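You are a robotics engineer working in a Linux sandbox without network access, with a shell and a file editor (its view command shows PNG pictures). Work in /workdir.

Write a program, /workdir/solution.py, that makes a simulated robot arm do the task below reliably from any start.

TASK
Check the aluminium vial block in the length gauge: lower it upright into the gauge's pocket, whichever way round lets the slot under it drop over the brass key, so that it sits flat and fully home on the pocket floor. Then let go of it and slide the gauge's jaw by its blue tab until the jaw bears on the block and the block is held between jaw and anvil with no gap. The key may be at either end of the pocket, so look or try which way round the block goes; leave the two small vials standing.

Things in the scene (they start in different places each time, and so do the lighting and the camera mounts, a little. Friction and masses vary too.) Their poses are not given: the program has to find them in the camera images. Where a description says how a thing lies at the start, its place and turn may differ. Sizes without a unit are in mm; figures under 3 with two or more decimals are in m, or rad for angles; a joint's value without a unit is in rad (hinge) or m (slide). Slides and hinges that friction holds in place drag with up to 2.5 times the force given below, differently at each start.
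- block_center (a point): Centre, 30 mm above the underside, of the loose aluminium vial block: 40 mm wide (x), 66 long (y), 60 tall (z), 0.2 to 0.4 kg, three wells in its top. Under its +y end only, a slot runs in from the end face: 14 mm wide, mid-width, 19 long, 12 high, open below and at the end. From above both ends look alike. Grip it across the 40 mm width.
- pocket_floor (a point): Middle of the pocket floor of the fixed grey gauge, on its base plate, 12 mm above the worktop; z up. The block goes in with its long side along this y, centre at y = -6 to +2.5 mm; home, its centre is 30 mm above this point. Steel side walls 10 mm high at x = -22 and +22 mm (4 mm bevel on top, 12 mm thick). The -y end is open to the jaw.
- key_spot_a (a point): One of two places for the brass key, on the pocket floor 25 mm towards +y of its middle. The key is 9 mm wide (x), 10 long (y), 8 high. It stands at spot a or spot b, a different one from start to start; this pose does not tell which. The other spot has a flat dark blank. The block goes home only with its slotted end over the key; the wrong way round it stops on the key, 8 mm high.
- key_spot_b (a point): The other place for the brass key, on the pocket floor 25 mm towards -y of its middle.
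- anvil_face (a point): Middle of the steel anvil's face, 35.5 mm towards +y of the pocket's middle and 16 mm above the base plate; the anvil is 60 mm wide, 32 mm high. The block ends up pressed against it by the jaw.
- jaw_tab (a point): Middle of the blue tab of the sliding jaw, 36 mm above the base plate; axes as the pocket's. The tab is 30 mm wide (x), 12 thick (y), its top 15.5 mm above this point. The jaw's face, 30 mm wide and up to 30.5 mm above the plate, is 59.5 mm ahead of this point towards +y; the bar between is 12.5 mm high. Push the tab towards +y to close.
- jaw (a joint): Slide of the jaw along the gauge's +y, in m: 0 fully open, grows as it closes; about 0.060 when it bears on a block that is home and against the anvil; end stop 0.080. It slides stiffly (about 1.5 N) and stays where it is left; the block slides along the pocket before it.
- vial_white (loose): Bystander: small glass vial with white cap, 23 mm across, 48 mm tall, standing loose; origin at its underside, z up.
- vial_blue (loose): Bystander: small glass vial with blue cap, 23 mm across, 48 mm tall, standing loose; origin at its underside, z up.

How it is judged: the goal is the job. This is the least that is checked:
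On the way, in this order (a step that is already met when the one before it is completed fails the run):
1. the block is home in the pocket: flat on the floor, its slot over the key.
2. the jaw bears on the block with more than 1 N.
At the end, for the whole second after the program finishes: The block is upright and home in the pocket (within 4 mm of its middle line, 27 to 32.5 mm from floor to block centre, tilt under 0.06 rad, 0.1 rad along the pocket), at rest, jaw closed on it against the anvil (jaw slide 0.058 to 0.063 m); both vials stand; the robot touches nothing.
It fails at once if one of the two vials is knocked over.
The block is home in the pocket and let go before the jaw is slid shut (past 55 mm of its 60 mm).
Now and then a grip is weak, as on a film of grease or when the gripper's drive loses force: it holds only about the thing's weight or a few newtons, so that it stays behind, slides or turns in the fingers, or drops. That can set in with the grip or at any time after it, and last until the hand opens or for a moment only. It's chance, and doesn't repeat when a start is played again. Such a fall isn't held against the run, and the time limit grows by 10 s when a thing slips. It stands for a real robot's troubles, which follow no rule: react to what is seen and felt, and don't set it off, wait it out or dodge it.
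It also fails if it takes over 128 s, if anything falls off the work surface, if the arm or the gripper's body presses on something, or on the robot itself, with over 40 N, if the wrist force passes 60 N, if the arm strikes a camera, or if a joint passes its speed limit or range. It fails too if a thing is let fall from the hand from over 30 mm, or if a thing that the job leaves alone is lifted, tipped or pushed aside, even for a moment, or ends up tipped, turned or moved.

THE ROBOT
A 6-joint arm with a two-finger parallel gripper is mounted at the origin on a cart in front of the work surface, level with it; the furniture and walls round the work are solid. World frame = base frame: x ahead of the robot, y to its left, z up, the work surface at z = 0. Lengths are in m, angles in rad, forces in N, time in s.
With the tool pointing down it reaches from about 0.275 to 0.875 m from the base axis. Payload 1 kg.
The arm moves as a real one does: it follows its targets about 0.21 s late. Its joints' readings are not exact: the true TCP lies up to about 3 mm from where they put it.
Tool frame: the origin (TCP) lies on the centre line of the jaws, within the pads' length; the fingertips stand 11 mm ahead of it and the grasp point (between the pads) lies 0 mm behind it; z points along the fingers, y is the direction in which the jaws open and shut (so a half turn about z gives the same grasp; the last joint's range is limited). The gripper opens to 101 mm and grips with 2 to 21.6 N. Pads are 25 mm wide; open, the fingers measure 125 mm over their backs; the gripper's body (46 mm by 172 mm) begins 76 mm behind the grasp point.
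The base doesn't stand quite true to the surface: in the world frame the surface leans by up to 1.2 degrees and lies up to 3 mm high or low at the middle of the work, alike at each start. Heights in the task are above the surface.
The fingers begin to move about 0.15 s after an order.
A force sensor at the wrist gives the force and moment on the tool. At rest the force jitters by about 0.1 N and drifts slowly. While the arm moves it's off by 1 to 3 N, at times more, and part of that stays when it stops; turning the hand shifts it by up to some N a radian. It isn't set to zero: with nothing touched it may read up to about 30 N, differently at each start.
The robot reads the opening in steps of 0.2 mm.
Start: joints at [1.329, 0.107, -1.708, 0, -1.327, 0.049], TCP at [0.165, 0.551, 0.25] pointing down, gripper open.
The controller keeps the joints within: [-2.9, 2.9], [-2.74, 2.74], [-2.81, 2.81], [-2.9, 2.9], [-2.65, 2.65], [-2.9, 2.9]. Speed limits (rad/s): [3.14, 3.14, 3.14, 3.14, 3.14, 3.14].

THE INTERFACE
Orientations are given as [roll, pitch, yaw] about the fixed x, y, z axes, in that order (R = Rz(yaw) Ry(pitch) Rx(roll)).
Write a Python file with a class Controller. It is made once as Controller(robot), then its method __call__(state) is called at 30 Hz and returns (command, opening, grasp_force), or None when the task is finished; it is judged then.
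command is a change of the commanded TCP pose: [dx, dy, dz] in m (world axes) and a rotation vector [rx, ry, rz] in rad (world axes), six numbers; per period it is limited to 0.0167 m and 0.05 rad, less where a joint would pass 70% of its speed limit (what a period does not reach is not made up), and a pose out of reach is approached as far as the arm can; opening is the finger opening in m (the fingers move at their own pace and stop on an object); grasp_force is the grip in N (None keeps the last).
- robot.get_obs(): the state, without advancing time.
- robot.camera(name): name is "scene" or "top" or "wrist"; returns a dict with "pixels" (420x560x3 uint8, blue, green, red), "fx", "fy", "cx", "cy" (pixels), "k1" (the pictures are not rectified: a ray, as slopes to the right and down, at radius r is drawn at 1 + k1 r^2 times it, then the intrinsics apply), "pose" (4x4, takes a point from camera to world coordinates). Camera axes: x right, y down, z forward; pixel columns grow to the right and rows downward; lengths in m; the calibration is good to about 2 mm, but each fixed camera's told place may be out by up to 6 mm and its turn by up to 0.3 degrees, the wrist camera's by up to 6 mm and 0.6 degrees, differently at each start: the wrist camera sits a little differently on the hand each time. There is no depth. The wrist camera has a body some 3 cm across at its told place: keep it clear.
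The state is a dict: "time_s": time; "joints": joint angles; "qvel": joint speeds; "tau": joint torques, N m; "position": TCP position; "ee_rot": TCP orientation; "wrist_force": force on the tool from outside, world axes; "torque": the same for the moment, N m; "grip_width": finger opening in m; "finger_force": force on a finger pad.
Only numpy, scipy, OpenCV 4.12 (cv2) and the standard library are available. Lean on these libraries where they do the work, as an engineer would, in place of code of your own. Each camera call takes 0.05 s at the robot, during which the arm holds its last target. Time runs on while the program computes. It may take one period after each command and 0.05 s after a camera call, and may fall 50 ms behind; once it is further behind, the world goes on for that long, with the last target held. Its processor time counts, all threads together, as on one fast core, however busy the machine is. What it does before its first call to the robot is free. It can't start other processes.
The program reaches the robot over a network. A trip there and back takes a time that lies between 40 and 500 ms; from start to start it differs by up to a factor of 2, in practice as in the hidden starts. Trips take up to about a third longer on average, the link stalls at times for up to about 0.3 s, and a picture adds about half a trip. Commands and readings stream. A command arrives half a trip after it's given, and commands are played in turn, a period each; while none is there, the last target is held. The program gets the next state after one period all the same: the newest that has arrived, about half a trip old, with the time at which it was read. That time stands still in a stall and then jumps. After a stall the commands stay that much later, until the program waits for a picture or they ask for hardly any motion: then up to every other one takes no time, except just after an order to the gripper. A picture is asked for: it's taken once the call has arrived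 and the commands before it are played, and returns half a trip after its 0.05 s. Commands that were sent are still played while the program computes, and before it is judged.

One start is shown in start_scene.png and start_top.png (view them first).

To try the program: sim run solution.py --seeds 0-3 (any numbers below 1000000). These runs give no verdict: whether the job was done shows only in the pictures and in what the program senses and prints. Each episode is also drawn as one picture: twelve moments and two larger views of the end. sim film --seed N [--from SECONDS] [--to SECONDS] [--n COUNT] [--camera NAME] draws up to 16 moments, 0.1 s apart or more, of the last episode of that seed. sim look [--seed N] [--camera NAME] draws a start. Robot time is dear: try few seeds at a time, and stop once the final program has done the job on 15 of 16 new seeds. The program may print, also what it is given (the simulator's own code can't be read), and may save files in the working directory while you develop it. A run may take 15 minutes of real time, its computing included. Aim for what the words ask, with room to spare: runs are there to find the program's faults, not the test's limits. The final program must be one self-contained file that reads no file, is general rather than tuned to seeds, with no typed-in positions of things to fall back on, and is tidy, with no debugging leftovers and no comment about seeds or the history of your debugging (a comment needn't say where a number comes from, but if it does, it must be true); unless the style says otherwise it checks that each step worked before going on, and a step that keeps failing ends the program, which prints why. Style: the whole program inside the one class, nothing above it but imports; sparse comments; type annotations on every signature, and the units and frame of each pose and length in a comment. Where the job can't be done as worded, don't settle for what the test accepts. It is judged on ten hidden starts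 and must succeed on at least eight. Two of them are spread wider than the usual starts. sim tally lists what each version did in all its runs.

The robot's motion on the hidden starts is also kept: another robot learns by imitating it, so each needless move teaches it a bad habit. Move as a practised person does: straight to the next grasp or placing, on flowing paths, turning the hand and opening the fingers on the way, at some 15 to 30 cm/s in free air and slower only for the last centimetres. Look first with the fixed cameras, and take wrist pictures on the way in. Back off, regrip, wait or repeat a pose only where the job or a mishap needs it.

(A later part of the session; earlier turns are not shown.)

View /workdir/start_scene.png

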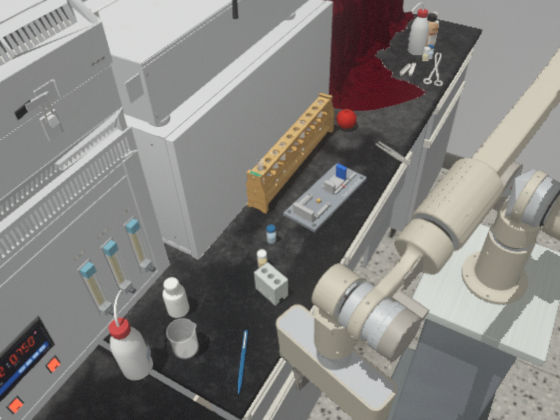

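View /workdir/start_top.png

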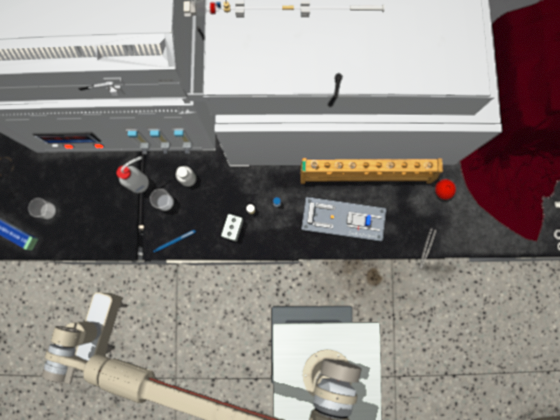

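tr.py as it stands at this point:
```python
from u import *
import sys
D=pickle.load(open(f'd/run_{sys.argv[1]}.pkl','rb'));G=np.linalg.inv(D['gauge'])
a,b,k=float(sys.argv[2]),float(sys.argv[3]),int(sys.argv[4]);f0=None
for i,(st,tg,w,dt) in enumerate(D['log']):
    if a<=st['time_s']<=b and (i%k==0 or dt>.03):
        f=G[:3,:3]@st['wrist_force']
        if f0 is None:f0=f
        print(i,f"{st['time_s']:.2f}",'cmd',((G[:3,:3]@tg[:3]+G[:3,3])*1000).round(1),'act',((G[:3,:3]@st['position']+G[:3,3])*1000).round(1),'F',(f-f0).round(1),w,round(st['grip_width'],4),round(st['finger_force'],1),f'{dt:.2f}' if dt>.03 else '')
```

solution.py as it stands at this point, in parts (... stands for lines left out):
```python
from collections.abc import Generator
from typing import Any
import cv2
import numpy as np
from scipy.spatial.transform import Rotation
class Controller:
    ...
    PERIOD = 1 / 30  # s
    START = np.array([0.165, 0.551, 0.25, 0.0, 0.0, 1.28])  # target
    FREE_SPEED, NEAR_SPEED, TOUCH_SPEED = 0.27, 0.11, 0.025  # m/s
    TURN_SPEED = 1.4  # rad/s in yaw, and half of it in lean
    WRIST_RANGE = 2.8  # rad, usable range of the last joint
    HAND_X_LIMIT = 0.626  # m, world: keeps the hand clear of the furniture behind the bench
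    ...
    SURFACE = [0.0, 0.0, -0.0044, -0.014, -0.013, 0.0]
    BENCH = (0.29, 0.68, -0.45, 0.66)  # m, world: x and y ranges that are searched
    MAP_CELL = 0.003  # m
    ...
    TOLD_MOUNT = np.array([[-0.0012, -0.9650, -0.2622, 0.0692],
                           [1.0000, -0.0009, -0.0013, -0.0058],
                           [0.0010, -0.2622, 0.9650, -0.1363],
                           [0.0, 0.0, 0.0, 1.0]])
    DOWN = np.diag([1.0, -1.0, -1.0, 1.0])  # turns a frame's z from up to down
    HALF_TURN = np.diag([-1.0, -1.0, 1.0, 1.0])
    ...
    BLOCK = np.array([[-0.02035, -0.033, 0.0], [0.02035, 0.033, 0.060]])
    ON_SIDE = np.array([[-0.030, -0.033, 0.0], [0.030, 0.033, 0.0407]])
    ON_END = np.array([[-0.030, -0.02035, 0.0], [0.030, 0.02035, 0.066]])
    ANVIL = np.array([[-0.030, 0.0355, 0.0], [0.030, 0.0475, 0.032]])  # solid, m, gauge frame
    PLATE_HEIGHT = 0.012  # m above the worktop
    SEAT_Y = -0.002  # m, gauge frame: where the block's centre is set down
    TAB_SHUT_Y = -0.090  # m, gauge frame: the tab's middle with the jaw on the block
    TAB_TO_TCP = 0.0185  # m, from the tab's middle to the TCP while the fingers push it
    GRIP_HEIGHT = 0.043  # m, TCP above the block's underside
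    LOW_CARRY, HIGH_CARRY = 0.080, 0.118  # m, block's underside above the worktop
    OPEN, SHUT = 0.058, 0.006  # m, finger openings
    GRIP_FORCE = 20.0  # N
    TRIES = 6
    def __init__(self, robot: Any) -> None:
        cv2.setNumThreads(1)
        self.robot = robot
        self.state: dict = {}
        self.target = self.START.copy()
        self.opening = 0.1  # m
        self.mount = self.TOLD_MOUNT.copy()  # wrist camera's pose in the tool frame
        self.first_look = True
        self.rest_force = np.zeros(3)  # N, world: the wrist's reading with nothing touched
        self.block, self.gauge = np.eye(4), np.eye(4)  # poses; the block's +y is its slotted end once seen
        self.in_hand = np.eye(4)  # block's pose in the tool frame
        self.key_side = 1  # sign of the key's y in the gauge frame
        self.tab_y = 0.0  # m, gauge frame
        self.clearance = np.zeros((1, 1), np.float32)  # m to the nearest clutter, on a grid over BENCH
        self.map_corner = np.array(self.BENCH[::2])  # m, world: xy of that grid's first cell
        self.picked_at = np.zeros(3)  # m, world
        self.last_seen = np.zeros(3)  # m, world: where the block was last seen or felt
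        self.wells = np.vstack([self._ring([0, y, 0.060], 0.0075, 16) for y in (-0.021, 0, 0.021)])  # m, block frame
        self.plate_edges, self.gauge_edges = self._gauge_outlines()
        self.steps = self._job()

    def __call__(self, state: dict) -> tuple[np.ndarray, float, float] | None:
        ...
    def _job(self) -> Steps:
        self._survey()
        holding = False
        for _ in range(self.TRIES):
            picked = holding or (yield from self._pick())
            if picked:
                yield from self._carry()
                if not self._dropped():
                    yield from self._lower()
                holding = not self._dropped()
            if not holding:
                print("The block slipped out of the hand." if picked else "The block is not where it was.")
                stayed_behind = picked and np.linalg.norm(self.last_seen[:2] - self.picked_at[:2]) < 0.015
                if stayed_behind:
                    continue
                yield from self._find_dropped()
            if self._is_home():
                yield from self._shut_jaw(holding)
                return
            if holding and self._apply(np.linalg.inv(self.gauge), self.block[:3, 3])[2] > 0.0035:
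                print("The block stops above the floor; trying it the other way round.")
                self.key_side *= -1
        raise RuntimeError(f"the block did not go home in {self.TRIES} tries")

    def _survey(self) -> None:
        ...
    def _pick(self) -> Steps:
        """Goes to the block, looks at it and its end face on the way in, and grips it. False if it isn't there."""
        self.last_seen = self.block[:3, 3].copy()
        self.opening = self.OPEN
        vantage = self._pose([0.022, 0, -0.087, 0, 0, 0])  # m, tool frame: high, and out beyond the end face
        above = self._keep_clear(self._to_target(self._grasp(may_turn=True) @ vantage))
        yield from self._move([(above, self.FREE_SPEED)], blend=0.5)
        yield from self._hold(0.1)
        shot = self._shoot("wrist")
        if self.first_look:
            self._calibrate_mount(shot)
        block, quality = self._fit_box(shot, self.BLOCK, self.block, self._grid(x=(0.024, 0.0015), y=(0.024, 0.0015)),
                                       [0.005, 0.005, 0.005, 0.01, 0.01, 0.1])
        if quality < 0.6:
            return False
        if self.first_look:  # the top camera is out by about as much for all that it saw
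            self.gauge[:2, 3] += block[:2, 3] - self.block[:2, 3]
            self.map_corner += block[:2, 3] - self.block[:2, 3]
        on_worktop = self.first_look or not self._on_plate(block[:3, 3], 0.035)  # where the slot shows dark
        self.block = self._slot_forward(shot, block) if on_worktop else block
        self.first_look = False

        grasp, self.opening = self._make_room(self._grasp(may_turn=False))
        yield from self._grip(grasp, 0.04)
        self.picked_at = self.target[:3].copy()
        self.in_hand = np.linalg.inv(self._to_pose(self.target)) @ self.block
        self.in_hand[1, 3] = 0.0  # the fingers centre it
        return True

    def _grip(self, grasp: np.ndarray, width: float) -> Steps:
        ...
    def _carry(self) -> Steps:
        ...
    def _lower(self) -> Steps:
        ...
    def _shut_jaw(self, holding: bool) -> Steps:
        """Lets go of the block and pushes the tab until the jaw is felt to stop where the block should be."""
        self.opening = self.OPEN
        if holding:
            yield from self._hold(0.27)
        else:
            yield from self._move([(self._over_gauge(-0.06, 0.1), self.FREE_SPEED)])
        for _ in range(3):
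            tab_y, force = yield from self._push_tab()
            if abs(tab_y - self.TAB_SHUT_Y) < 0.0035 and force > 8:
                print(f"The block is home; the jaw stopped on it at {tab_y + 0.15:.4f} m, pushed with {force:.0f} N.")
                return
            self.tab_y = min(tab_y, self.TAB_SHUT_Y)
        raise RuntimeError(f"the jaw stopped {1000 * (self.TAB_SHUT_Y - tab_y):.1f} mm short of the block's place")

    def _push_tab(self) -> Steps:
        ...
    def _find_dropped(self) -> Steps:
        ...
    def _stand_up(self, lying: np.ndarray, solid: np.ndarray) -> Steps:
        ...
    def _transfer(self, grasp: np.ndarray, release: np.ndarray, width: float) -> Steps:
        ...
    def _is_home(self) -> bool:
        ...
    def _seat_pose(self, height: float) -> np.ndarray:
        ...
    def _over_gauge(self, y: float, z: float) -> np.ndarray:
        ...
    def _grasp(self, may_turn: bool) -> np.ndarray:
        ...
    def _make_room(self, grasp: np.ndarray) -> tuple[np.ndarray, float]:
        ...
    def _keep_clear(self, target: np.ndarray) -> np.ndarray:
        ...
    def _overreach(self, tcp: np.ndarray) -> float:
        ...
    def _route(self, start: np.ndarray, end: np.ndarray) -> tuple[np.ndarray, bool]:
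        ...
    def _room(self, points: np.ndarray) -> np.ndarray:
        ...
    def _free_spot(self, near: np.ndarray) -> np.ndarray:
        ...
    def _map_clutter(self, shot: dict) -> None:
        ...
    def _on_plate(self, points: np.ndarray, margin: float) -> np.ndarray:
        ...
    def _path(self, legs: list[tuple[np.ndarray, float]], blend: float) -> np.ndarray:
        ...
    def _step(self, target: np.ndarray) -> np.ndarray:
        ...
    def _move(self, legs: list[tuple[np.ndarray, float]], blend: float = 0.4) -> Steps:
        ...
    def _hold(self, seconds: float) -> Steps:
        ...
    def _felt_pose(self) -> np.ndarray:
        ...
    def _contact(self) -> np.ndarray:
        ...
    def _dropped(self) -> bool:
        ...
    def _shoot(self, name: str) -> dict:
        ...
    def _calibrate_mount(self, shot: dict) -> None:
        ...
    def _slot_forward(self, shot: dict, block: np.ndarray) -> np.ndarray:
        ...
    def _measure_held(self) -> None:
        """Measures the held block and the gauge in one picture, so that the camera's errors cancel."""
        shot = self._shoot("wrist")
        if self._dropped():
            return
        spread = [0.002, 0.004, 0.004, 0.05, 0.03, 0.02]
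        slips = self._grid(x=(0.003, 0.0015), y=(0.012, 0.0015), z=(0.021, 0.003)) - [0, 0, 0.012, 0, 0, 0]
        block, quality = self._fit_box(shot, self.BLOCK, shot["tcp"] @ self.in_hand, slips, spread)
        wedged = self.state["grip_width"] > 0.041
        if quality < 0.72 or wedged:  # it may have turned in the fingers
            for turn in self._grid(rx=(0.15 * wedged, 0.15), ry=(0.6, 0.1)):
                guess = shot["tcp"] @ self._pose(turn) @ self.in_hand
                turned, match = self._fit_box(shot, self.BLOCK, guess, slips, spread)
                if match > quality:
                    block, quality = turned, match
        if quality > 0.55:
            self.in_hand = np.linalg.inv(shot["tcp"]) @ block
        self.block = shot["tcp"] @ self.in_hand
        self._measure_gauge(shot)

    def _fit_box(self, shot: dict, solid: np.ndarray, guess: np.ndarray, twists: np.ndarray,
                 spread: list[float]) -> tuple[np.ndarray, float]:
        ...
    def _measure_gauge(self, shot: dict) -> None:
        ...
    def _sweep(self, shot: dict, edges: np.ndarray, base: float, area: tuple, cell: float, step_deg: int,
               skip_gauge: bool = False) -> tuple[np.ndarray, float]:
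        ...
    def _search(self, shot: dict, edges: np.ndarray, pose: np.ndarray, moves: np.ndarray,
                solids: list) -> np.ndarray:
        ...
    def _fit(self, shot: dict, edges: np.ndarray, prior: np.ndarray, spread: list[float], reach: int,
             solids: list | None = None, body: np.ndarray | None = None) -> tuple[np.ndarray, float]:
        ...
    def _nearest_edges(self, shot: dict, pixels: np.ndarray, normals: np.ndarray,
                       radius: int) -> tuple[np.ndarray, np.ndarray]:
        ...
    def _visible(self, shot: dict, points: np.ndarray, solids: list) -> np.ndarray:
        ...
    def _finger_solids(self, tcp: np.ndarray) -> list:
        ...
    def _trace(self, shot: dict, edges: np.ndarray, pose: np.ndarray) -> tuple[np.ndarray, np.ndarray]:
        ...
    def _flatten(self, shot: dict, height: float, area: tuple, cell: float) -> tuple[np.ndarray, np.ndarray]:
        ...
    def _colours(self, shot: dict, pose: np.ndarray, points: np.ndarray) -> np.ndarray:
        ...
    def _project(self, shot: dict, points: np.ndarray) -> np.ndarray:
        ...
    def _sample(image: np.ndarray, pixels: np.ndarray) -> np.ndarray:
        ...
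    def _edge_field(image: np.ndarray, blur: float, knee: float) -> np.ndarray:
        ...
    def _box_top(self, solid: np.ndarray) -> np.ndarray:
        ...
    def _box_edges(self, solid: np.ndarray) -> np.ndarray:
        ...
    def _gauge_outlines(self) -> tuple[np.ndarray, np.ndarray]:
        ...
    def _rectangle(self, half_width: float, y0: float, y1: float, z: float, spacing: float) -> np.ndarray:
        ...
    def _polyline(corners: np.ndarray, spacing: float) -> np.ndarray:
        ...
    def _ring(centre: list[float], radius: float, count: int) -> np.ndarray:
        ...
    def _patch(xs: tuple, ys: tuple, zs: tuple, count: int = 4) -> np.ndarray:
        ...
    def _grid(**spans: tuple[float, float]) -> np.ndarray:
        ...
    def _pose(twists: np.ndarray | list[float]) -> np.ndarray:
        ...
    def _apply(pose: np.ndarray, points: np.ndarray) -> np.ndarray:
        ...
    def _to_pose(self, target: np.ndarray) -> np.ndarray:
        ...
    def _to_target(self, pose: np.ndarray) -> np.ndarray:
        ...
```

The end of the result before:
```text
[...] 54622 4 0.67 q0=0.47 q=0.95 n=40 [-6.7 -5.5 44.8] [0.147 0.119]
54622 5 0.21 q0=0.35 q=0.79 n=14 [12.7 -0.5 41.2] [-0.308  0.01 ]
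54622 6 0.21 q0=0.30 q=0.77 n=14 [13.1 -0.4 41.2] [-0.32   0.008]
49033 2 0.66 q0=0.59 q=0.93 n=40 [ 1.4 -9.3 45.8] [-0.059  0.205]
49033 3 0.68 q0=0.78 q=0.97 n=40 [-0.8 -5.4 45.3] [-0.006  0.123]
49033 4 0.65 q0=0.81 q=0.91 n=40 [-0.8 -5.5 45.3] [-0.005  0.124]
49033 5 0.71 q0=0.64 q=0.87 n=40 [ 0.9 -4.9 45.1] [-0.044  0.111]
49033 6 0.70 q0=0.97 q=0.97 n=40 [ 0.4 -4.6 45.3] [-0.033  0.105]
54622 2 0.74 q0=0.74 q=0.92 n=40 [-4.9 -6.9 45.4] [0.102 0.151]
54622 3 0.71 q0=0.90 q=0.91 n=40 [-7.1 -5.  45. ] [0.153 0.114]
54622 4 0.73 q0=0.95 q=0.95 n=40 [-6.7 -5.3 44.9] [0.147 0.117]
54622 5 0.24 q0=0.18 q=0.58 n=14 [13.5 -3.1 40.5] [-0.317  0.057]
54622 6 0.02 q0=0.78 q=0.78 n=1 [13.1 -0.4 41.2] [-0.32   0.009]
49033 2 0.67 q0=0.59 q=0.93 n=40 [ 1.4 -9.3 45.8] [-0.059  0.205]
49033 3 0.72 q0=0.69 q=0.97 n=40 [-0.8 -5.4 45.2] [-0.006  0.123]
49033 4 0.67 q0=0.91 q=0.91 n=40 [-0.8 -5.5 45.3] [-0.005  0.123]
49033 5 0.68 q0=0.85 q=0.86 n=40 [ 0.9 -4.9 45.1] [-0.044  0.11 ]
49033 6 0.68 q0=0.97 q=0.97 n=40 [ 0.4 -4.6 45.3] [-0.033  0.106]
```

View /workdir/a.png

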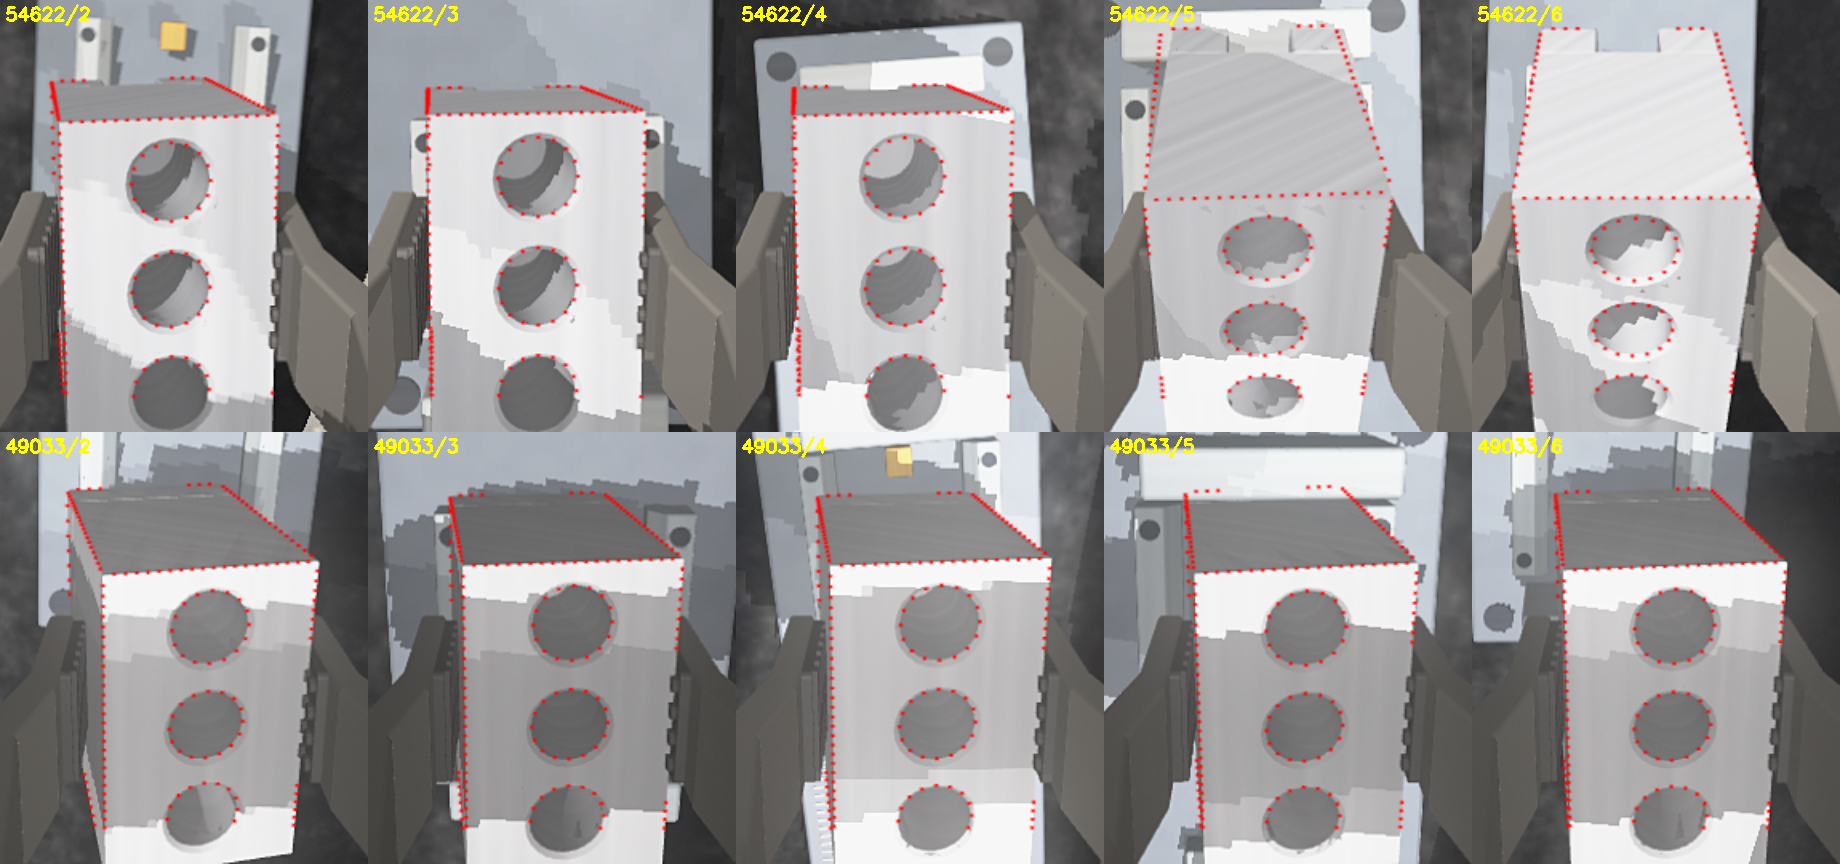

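```bash
cd /workdir; cat > ed.py <<'E'
s=open('solution.py').read()
def rep(a,b):
    global s
    assert s.count(a)==1,(a,s.count(a));s=s.replace(a,b)
rep("if quality < 0.72 or wedged","if quality < 0.8 or wedged")
rep("self._pose(turn) @ self.in_hand","self._pose(turn) @ self.as_gripped")
rep("if match > quality:","if match > quality + 0.03:")
rep('''        self.in_hand = np.eye(4)  # block's pose in the tool frame
''','''        self.in_hand, self.as_gripped = np.eye(4), np.eye(4)  # block's poses in the tool frame
''')
rep('''  # the fingers centre it
''','''  # the fingers centre it
        self.as_gripped = self.in_hand
''')
rep("        holding = False\n","        holding, misses = False, 0\n")
rep('''            if holding and self._apply(np.linalg.inv(self.gauge), self.block[:3, 3])[2] > 0.0035:
                print("The block stops above the floor; trying it the other way round.")
                self.key_side *= -1
''','''            if holding:
                misses += 1
                turn_round = misses % 2 == 0
                print(f"The block is not home; trying {'it the other way round' if turn_round else 'again'}.")
                self.key_side *= -1 if turn_round else 1
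''')
open('solution.py','w').write(s)
E
python3 ed.py; awk 'length>120' solution.py; python3 -m pyflakes solution.py 2>&1 | head; cat solution.py wrap.py > dbg.py; for s in 44 9; do sim run dbg.py --seeds $s; done; python3 tr.py 54622 3.8 6.6 4 | cut -c1-130;python3 tr.py 49033 3.4 6.2 4 | cut -c1-130
```

```text
seed 44: ran (22.76 s, 1.74 s of it while the program computed)
  peaks (forces smoothed over 0.04 s; joint_speed as a share of its limit): {'wrist_N': 21.12, 'joint_speed': 0.37}
  printed:
    tag 54622
    t=0.0 fit226 q=1.00 [445.8  62.   12.5] up [-0.013  0.014] yaw 0.285
    t=3.8 fit76 q=0.71 [536.3 307.8 130.2] up [ 0.011 -0.016] yaw 0.943
    t=3.8 fit268 q=0.85 [558.9 281.5   2.8] up [-0.007  0.029] yaw 2.507
      shades [54, 151, 150] mount [ 2.5 -0.9  1.1] told [-0.5 -2.7 -0.4]
    The block slipped out of the hand.
    t=8.3 fit268 q=0.91 [536.8 289.1   1.2] up [0.007 0.037] yaw -0.63
      shades [99, 160, 158] mount [ 2.5 -0.9  1.1] told [-2.7  0.6 -0.8]
    t=13.2 fit268 q=0.91 [435.7  81.8  85.6] up [-0.023  0.039] yaw -2.734
    t=13.2 fit268 q=0.63 [413.9 119.3  97.6] up [ 0.328 -0.549] yaw -2.7
    t=13.2 fit268 q=0.56 [414.1 117.8  93.9] up [ 0.317 -0.504] yaw -2.699
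    t=13.2 fit268 q=0.62 [418.9 108.8  82.8] up [ 0.224 -0.313] yaw -2.703
    t=13.2 fit268 q=0.43 [424.   94.   88.7] up [ 0.167 -0.141] yaw -2.744
    t=13.2 fit268 q=0.41 [422.3  92.1  85.3] up [ 0.187 -0.093] yaw -2.717
    t=13.2 fit268 q=0.41 [422.3  92.1  85.3] up [ 0.188 -0.094] yaw -2.718
    t=13.2 fit268 q=0.52 [429.2  82.1  85.9] up [0.087 0.036] yaw -2.742
    t=13.2 fit268 q=0.50 [430.9  75.9  88.2] up [0.07  0.113] yaw -2.731
    t=13.2 fit268 q=0.42 [433.1  68.5  92.4] up [0.042 0.19 ] yaw -2.769
    t=13.2 fit268 q=0.39 [435.   64.1  91.3] up [0.013 0.278] yaw -2.799
    t=13.2 fit268 q=0.28 [440.2  54.1  89.4] up [-0.04   0.409] yaw -2.847
    t=13.2 fit268 q=0.28 [435.6  53.1  76.4] up [-0.04   0.485] yaw -2.77
    t=13.2 fit268 q=0.31 [438.1  46.  103.7] up [-0.029  0.607] yaw -2.875
    t=13.2 fit268 q=0.65 [419.7 121.9  96.2] up [ 0.226 -0.586] yaw -2.743
    t=13.2 fit268 q=0.62 [420.1 121.4  94.4] up [ 0.216 -0.569] yaw -2.744
    t=13.2 fit268 q=0.59 [423.3 111.7  80.5] up [ 0.128 -0.355] yaw -2.742
    t=13.2 fit268 q=0.59 [423.1 111.6  80.5] up [ 0.131 -0.353] yaw -2.74
    t=13.2 fit268 q=0.39 [429.9 101.1  77.9] up [ 0.041 -0.187] yaw -2.746
    t=13.2 fit268 q=0.68 [433.6  84.5  85.2] up [0.008 0.003] yaw -2.742
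    t=13.2 fit268 q=0.91 [435.7  81.8  85.6] up [-0.023  0.039] yaw -2.734
    t=13.2 fit268 q=0.75 [435.1  80.2  86.1] up [-0.011  0.059] yaw -2.731
    t=13.2 fit268 q=0.78 [435.3  80.1  86. ] up [-0.014  0.06 ] yaw -2.732
    t=13.2 fit268 q=0.25 [442.8  69.4  67.1] up [-0.108  0.324] yaw -2.829
    t=13.2 fit268 q=0.25 [448.8  58.5  79.2] up [-0.19   0.397] yaw -2.805
    t=13.2 fit268 q=0.30 [444.3  61.   59.8] up [-0.195  0.439] yaw -2.759
    t=13.2 fit268 q=0.30 [447.8  53.2  61.8] up [-0.232  0.529] yaw -2.79
    t=13.2 fit268 q=0.60 [426.8 124.9  98.1] up [ 0.111 -0.643] yaw -2.792
    t=13.2 fit268 q=0.61 [426.9 124.1  96.3] up [ 0.108 -0.619] yaw -2.789
    t=13.2 fit268 q=0.55 [432.9 111.9  89.5] up [-0.001 -0.406] yaw -2.794
    t=13.2 fit268 q=0.44 [435.5 107.4  80.8] up [-0.047 -0.291] yaw -2.794
    t=13.2 fit268 q=0.47 [439.1  97.   82.7] up [-0.093 -0.157] yaw -2.791
    t=13.2 fit268 q=0.54 [438.6  88.7  83.2] up [-0.079 -0.048] yaw -2.752
    t=13.2 fit268 q=0.92 [435.8  81.8  85.6] up [-0.025  0.038] yaw -2.734
    t=13.2 fit268 q=0.95 [435.9  81.7  85.6] up [-0.027  0.039] yaw -2.735
    t=13.2 fit268 q=0.37 [450.3  68.1  95.4] up [-0.248  0.156] yaw -2.74
    t=13.2 fit268 q=0.40 [454.9  67.6  86.9] up [-0.273  0.23 ] yaw -2.813
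    t=13.2 fit268 q=0.30 [454.7  58.9  82.9] up [-0.283  0.365] yaw -2.741
    t=13.2 fit268 q=0.30 [456.7  59.8  80.2] up [-0.294  0.369] yaw -2.784
    t=13.2 fit268 q=0.33 [457.4  50.3  80.9] up [-0.274  0.495] yaw -2.773
    t=13.2 fit448 q=0.94 [438.3  61.8  14.8] up [-0.018  0.025] yaw 0.27
      held None [-12.8   0.7  45.5] [-0.027  0.003] in gauge [ 3.7 17.8 71.4] [-0.005  0.016] -0.136
    t=16.1 fit268 q=0.90 [438.6  59.9  13.7] up [-0.014  0.023] yaw -2.87
    t=16.1 fit268 q=0.56 [422.4  99.2  25.5] up [ 0.25  -0.587] yaw -2.835
    t=16.1 fit268 q=0.56 [422.5  97.4  23.6] up [ 0.243 -0.55 ] yaw -2.835
    t=16.1 fit268 q=0.58 [424.4  88.3  12. ] up [ 0.205 -0.348] yaw -2.828
    t=16.1 fit268 q=0.61 [422.1  88.6   9.6] up [ 0.22  -0.342] yaw -2.82
    t=16.1 fit268 q=0.45 [426.4  73.6   9.6] up [ 0.158 -0.134] yaw -2.831
    t=16.1 fit268 q=0.39 [428.8  66.   11.4] up [ 0.139 -0.041] yaw -2.844
    t=16.1 fit268 q=0.57 [432.8  61.1  14.1] up [0.087 0.006] yaw -2.878
    t=16.1 fit268 q=0.44 [436.9  47.3  22.4] up [0.046 0.147] yaw -2.951
    t=16.1 fit268 q=0.42 [432.9  45.2  23.9] up [0.125 0.171] yaw -2.952
    t=16.1 fit268 q=0.28 [433.5  42.8  20.2] up [0.095 0.231] yaw -2.934
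    t=16.1 fit268 q=0.34 [436.5  37.6  21.1] up [0.039 0.333] yaw -2.957
    t=16.1 fit268 q=0.37 [431.1  47.2  18.7] up [0.072 0.431] yaw -2.97
    t=16.1 fit268 q=0.28 [434.4  26.4  30.5] up [0.073 0.6  ] yaw -2.979
    t=16.1 fit268 q=0.68 [429.1 101.6  25.1] up [ 0.136 -0.624] yaw -2.883
    t=16.1 fit268 q=0.59 [429.4 100.8  23.2] up [ 0.13  -0.602] yaw -2.883
    t=16.1 fit268 q=0.62 [431.4  91.   10.1] up [ 0.068 -0.388] yaw -2.882
    t=16.1 fit268 q=0.62 [431.4  91.2   9.9] up [ 0.068 -0.388] yaw -2.883
    t=16.1 fit268 q=0.52 [437.2  81.    8.4] up [ 0.002 -0.233] yaw -2.893
    t=16.1 fit268 q=0.66 [436.7  62.9  13.4] up [ 0.016 -0.016] yaw -2.874
    t=16.1 fit268 q=0.88 [438.6  59.9  13.7] up [-0.014  0.023] yaw -2.87
    t=16.1 fit268 q=0.70 [437.1  56.2  15.3] up [0.016 0.066] yaw -2.858
    t=16.1 fit268 q=0.43 [441.7  40.8  25.3] up [-0.051  0.212] yaw -2.866
    t=16.1 fit268 q=0.32 [436.5  56.8  17.8] up [-0.061  0.333] yaw -2.906
    t=16.1 fit268 q=0.36 [438.5  52.1  20.5] up [-0.094  0.372] yaw -2.882
    t=16.1 fit268 q=0.28 [453.2  28.8  11.1] up [-0.198  0.45 ] yaw -2.913
    t=16.1 fit268 q=0.26 [455.7  21.   12.1] up [-0.223  0.548] yaw -2.917
    t=16.1 fit268 q=0.61 [437.4 102.1  27.2] up [-0.003 -0.644] yaw -2.94
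    t=16.1 fit268 q=0.56 [443.4  80.6  29.6] up [-0.085 -0.352] yaw -2.941
    t=16.1 fit268 q=0.62 [442.2  84.1  32.6] up [-0.068 -0.42 ] yaw -2.939
    t=16.1 fit268 q=0.46 [444.1  85.8   8.7] up [-0.113 -0.3  ] yaw -2.943
    t=16.1 fit268 q=0.45 [448.6  78.6   9.2] up [-0.185 -0.202] yaw -2.963
    t=16.1 fit268 q=0.49 [446.9  67.3  12.1] up [-0.155 -0.07 ] yaw -2.904
    t=16.1 fit268 q=0.56 [444.3  66.1  12.8] up [-0.112 -0.063] yaw -2.874
    t=16.1 fit268 q=0.51 [448.2  53.1  19.9] up [-0.163  0.077] yaw -2.925
    t=16.1 fit268 q=0.41 [449.1  49.1  12.9] up [-0.156  0.175] yaw -2.917
    t=16.1 fit268 q=0.34 [451.1  44.    5.1] up [-0.188  0.286] yaw -2.91
    t=16.1 fit268 q=0.29 [452.2  38.6   3.7] up [-0.193  0.366] yaw -2.914
    t=16.1 fit268 q=0.24 [453.9  33.6   2.6] up [-0.209  0.438] yaw -2.918
    t=16.1 fit268 q=0.27 [454.8  18.7  20.5] up [-0.221  0.526] yaw -2.917
    t=16.1 fit448 q=0.93 [439.1  62.   14.3] up [-0.004  0.008] yaw 0.275
      held None [-13.    0.9  45.6] [-0.024 -0.001] in gauge [-1.  -1.9 -0.6] [-0.005  0.017] 0.003
      push -0.142 [-0.0903 20.7906]
    The block is home; the jaw stopped on it at 0.0597 m, pushed with 21 N.
seed 44 drawn, picture: /workdir/pics/film_24_44.png
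1 run
seed 9: ran (15.91 s, 0.43 s of it while the program computed)
  peaks (forces smoothed over 0.04 s; joint_speed as a share of its limit): {'wrist_N': 17.52, 'joint_speed': 0.4}
  printed:
    tag 49033
    t=0.0 fit226 q=1.00 [490.5 -30.6  14.4] up [-0.013  0.014] yaw 0.163
    t=3.5 fit76 q=0.85 [533.5 284.2 127.9] up [ 0.007 -0.017] yaw 1.768
    t=3.5 fit268 q=0.81 [557.1 253.7   2.2] up [-0.028  0.012] yaw 0.231
      shades [205, 205, 204] mount [-3.6 -0.2  0.1] told [ 3.6 -5.5  0.1]
    t=8.6 fit268 q=0.98 [477.6  -9.7  77.3] up [-0.018  0.019] yaw 0.216
    t=8.6 fit448 q=0.99 [482.3 -33.2  14.2] up [-0.014  0.016] yaw 0.154
      held None [-1.6  0.2 50.4] [-0.004 -0.002] in gauge [-0.4 22.8 63.5] [-0.004  0.003] 0.062
    t=10.5 fit268 q=0.93 [483.  -35.3  13.7] up [-0.013  0.018] yaw 0.154
    t=10.5 fit448 q=0.96 [482.5 -32.6  14.2] up [-0.011  0.017] yaw 0.157
      held None [-1.6  0.3 50.4] [-0.006 -0.004] in gauge [-0.  -2.8 -0.6] [-0.002  0.001] -0.004
      push -0.1285 [-0.0902 17.3649]
    The block is home; the jaw stopped on it at 0.0598 m, pushed with 17 N.
seed 9 drawn, picture: /workdir/pics/film_25_9.png
1 run
72 4.15 cmd [167.2 203.8 110. ] act [166.5 204.6 115.7] F [0. 0. 0.] 0.09 0.058 0.0 
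76 4.30 cmd [167.9 202.8  94.6] act [166.6 204.3 115.6] F [ 0.   0.3 -0.1] 0.09 0.058 0.0 
80 4.42 cmd [168.7 201.7  74.2] act [166.7 204.2 115.5] F [ 0.2  0.2 -0.1] 0.09 0.058 0.0 
84 4.50 cmd [169.  201.1  57. ] act [166.7 204.1 115.5] F [ 0.1  0.2 -0. ] 0.09 0.058 0.0 
88 4.67 cmd [169.  200.8  43.2] act [166.7 204.1 115.5] F [-0.   0.2 -0.2] 0.09 0.058 0.0 
92 4.82 cmd [169.  200.6  34.8] act [168.  204.2 113.5] F [-0.1  0.2  0.7] 0.09 0.0668 0.0 
96 4.97 cmd [169.  200.5  32.3] act [169.3 203.5 100.5] F [ 0.3  0.1 -0.9] 0.09 0.087 0.0 
100 5.08 cmd [169.  200.5  32.3] act [168.6 202.4  85.6] F [0.4 0.5 1.5] 0.0 0.0896 0.0 
104 5.24 cmd [169.  200.5  32.3] act [168.3 201.2  62.5] F [ 1.  -0.3  0.7] 0.0 0.0899 0.0 
108 5.34 cmd [169.  200.5  32.3] act [168.7 200.9  51.4] F [ 0.5  0.9 -0.2] 0.0 0.0899 0.0 
112 5.50 cmd [169.  200.5  32.3] act [168.5 200.5  38.5] F [ 0.1 -0.1 -0.7] 0.0 0.0899 0.0 
116 5.64 cmd [168.9 200.5  34.3] act [168.7 200.4  33.6] F [-0.6 -0.4  0.5] 0.0 0.089 0.0 
120 5.77 cmd [168.6 200.5  46.4] act [169.9 200.1  33.1] F [ 1.5 -0.6  0.4] 0.0 0.0744 0.3 
124 5.91 cmd [167.9 200.5  69.4] act [169.9 200.1  33. ] F [ 0.7 -0.8  0.6] 0.0 0.0544 0.4 
128 6.03 cmd [167.1 200.5 101.1] act [169.7 200.3  33. ] F [-0.4  0.4  0.9] 0.0 0.04 19.9 
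132 6.17 cmd [164.9 196.8 127.6] act [169.7 200.4  33. ] F [ 0.1 -0.8  2.1] 0.0 0.04 19.9 
136 6.27 cmd [160.4 186.4 143.4] act [169.6 200.5  32.9] F [ 0.5 -0.4  1.1] 0.0 0.0398 20.0 
140 6.42 cmd [152.4 169.6 148.2] act [162.9 199.   34.9] F [-0.3 -0.4 -4.3] 0.0 0.0398 20.0 
144 6.56 cmd [142.1 150.4 148.1] act [163.7 199.3  53.8] F [-0.8  0.3 -4.3] 0.0 0.0396 20.0 
72 3.58 cmd [104.5 296.8 116.4] act [104.  299.2 118.9] F [0. 0. 0.] 0.086 0.058 0.0 
76 3.73 cmd [103.  289.7 105.3] act [104.3 299.1 118.9] F [-0.6 -0.2  0. ] 0.086 0.058 0.0 
80 3.86 cmd [100.8 278.7  87.2] act [104.5 299.  119. ] F [-0.3 -0.6  0. ] 0.086 0.058 0.0 
84 4.00 cmd [ 99.5 271.7  69.7] act [105.1 298.7 118.8] F [-0.   0.4 -0.1] 0.086 0.0591 0.0 
88 4.12 cmd [ 99.4 269.9  54.2] act [105.9 296.2 115.7] F [-0.3 -0.2  0.8] 0.086 0.0735 0.0 
92 4.26 cmd [ 99.6 269.9  42. ] act [103.5 288.2 102.8] F [0.1 0.4 0.3] 0.086 0.0851 0.0 
96 4.38 cmd [ 99.7 269.9  35.6] act [100.8 279.   86.3] F [-0.1  0.5  0.4] 0.086 0.086 0.0 
100 4.53 cmd [ 99.7 269.9  34.6] act [ 99.4 272.3  68.3] F [-0.8 -0.2  0.5] 0.0 0.086 0.0 
104 4.67 cmd [ 99.7 269.9  34.6] act [ 99.3 270.4  52.6] F [-0.6 -0.  -0.3] 0.0 0.086 0.0 
108 4.80 cmd [ 99.7 269.9  34.6] act [ 99.2 270.   41.6] F [-0.4 -0.4 -0.4] 0.0 0.086 0.0 
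112 4.93 cmd [ 99.7 269.9  34.6] act [ 99.4 269.9  36.3] F [-0.8  0.2  0.3] 0.0 0.086 0.0 
116 5.08 cmd [ 99.7 269.9  35.3] act [100.8 270.3  35.3] F [0.7 0.5 0.3] 0.0 0.0727 0.4 
120 5.19 cmd [ 99.8 269.7  44.8] act [100.4 270.1  35.3] F [-0.4 -0.   0.6] 0.0 0.0565 0.2 
124 5.32 cmd [ 99.9 269.4  65. ] act [100.5 270.1  35.4] F [ 0.2 -0.7 -1.6] 0.0 0.04 19.9 
128 5.45 cmd [ 98.4 267.4  91.1] act [100.3 270.   35.3] F [-0.1 -0.2  1.8] 0.0 0.04 19.9 
132 5.60 cmd [ 92.2 261.6 108.4] act [ 98.6 269.5  35.4] F [ 1.  -0.1 -2. ] 0.0 0.04 19.9 
136 5.73 cmd [ 81.6 252.2 114.9] act [ 92.5 267.5  41.4] F [-0.6 -2.5 -5. ] 0.0 0.04 19.9 
140 5.87 cmd [ 69.  240.2 114.8] act [ 97.5 268.4  65.7] F [ 1.5  0.8 -3.5] 0.0 0.04 19.9 
144 6.00 cmd [ 57.2 227.9 114.6] act [ 98.  266.6  91.5] F [ 1.2 -0.2 -2.3] 0.0 0.04 19.9 
148 6.13 cmd [ 46.6 215.1 114.5] act [ 92.6 261.  108.5] F [ 1.1  0.3 -3.5] 0.0 0.04 19.9
```

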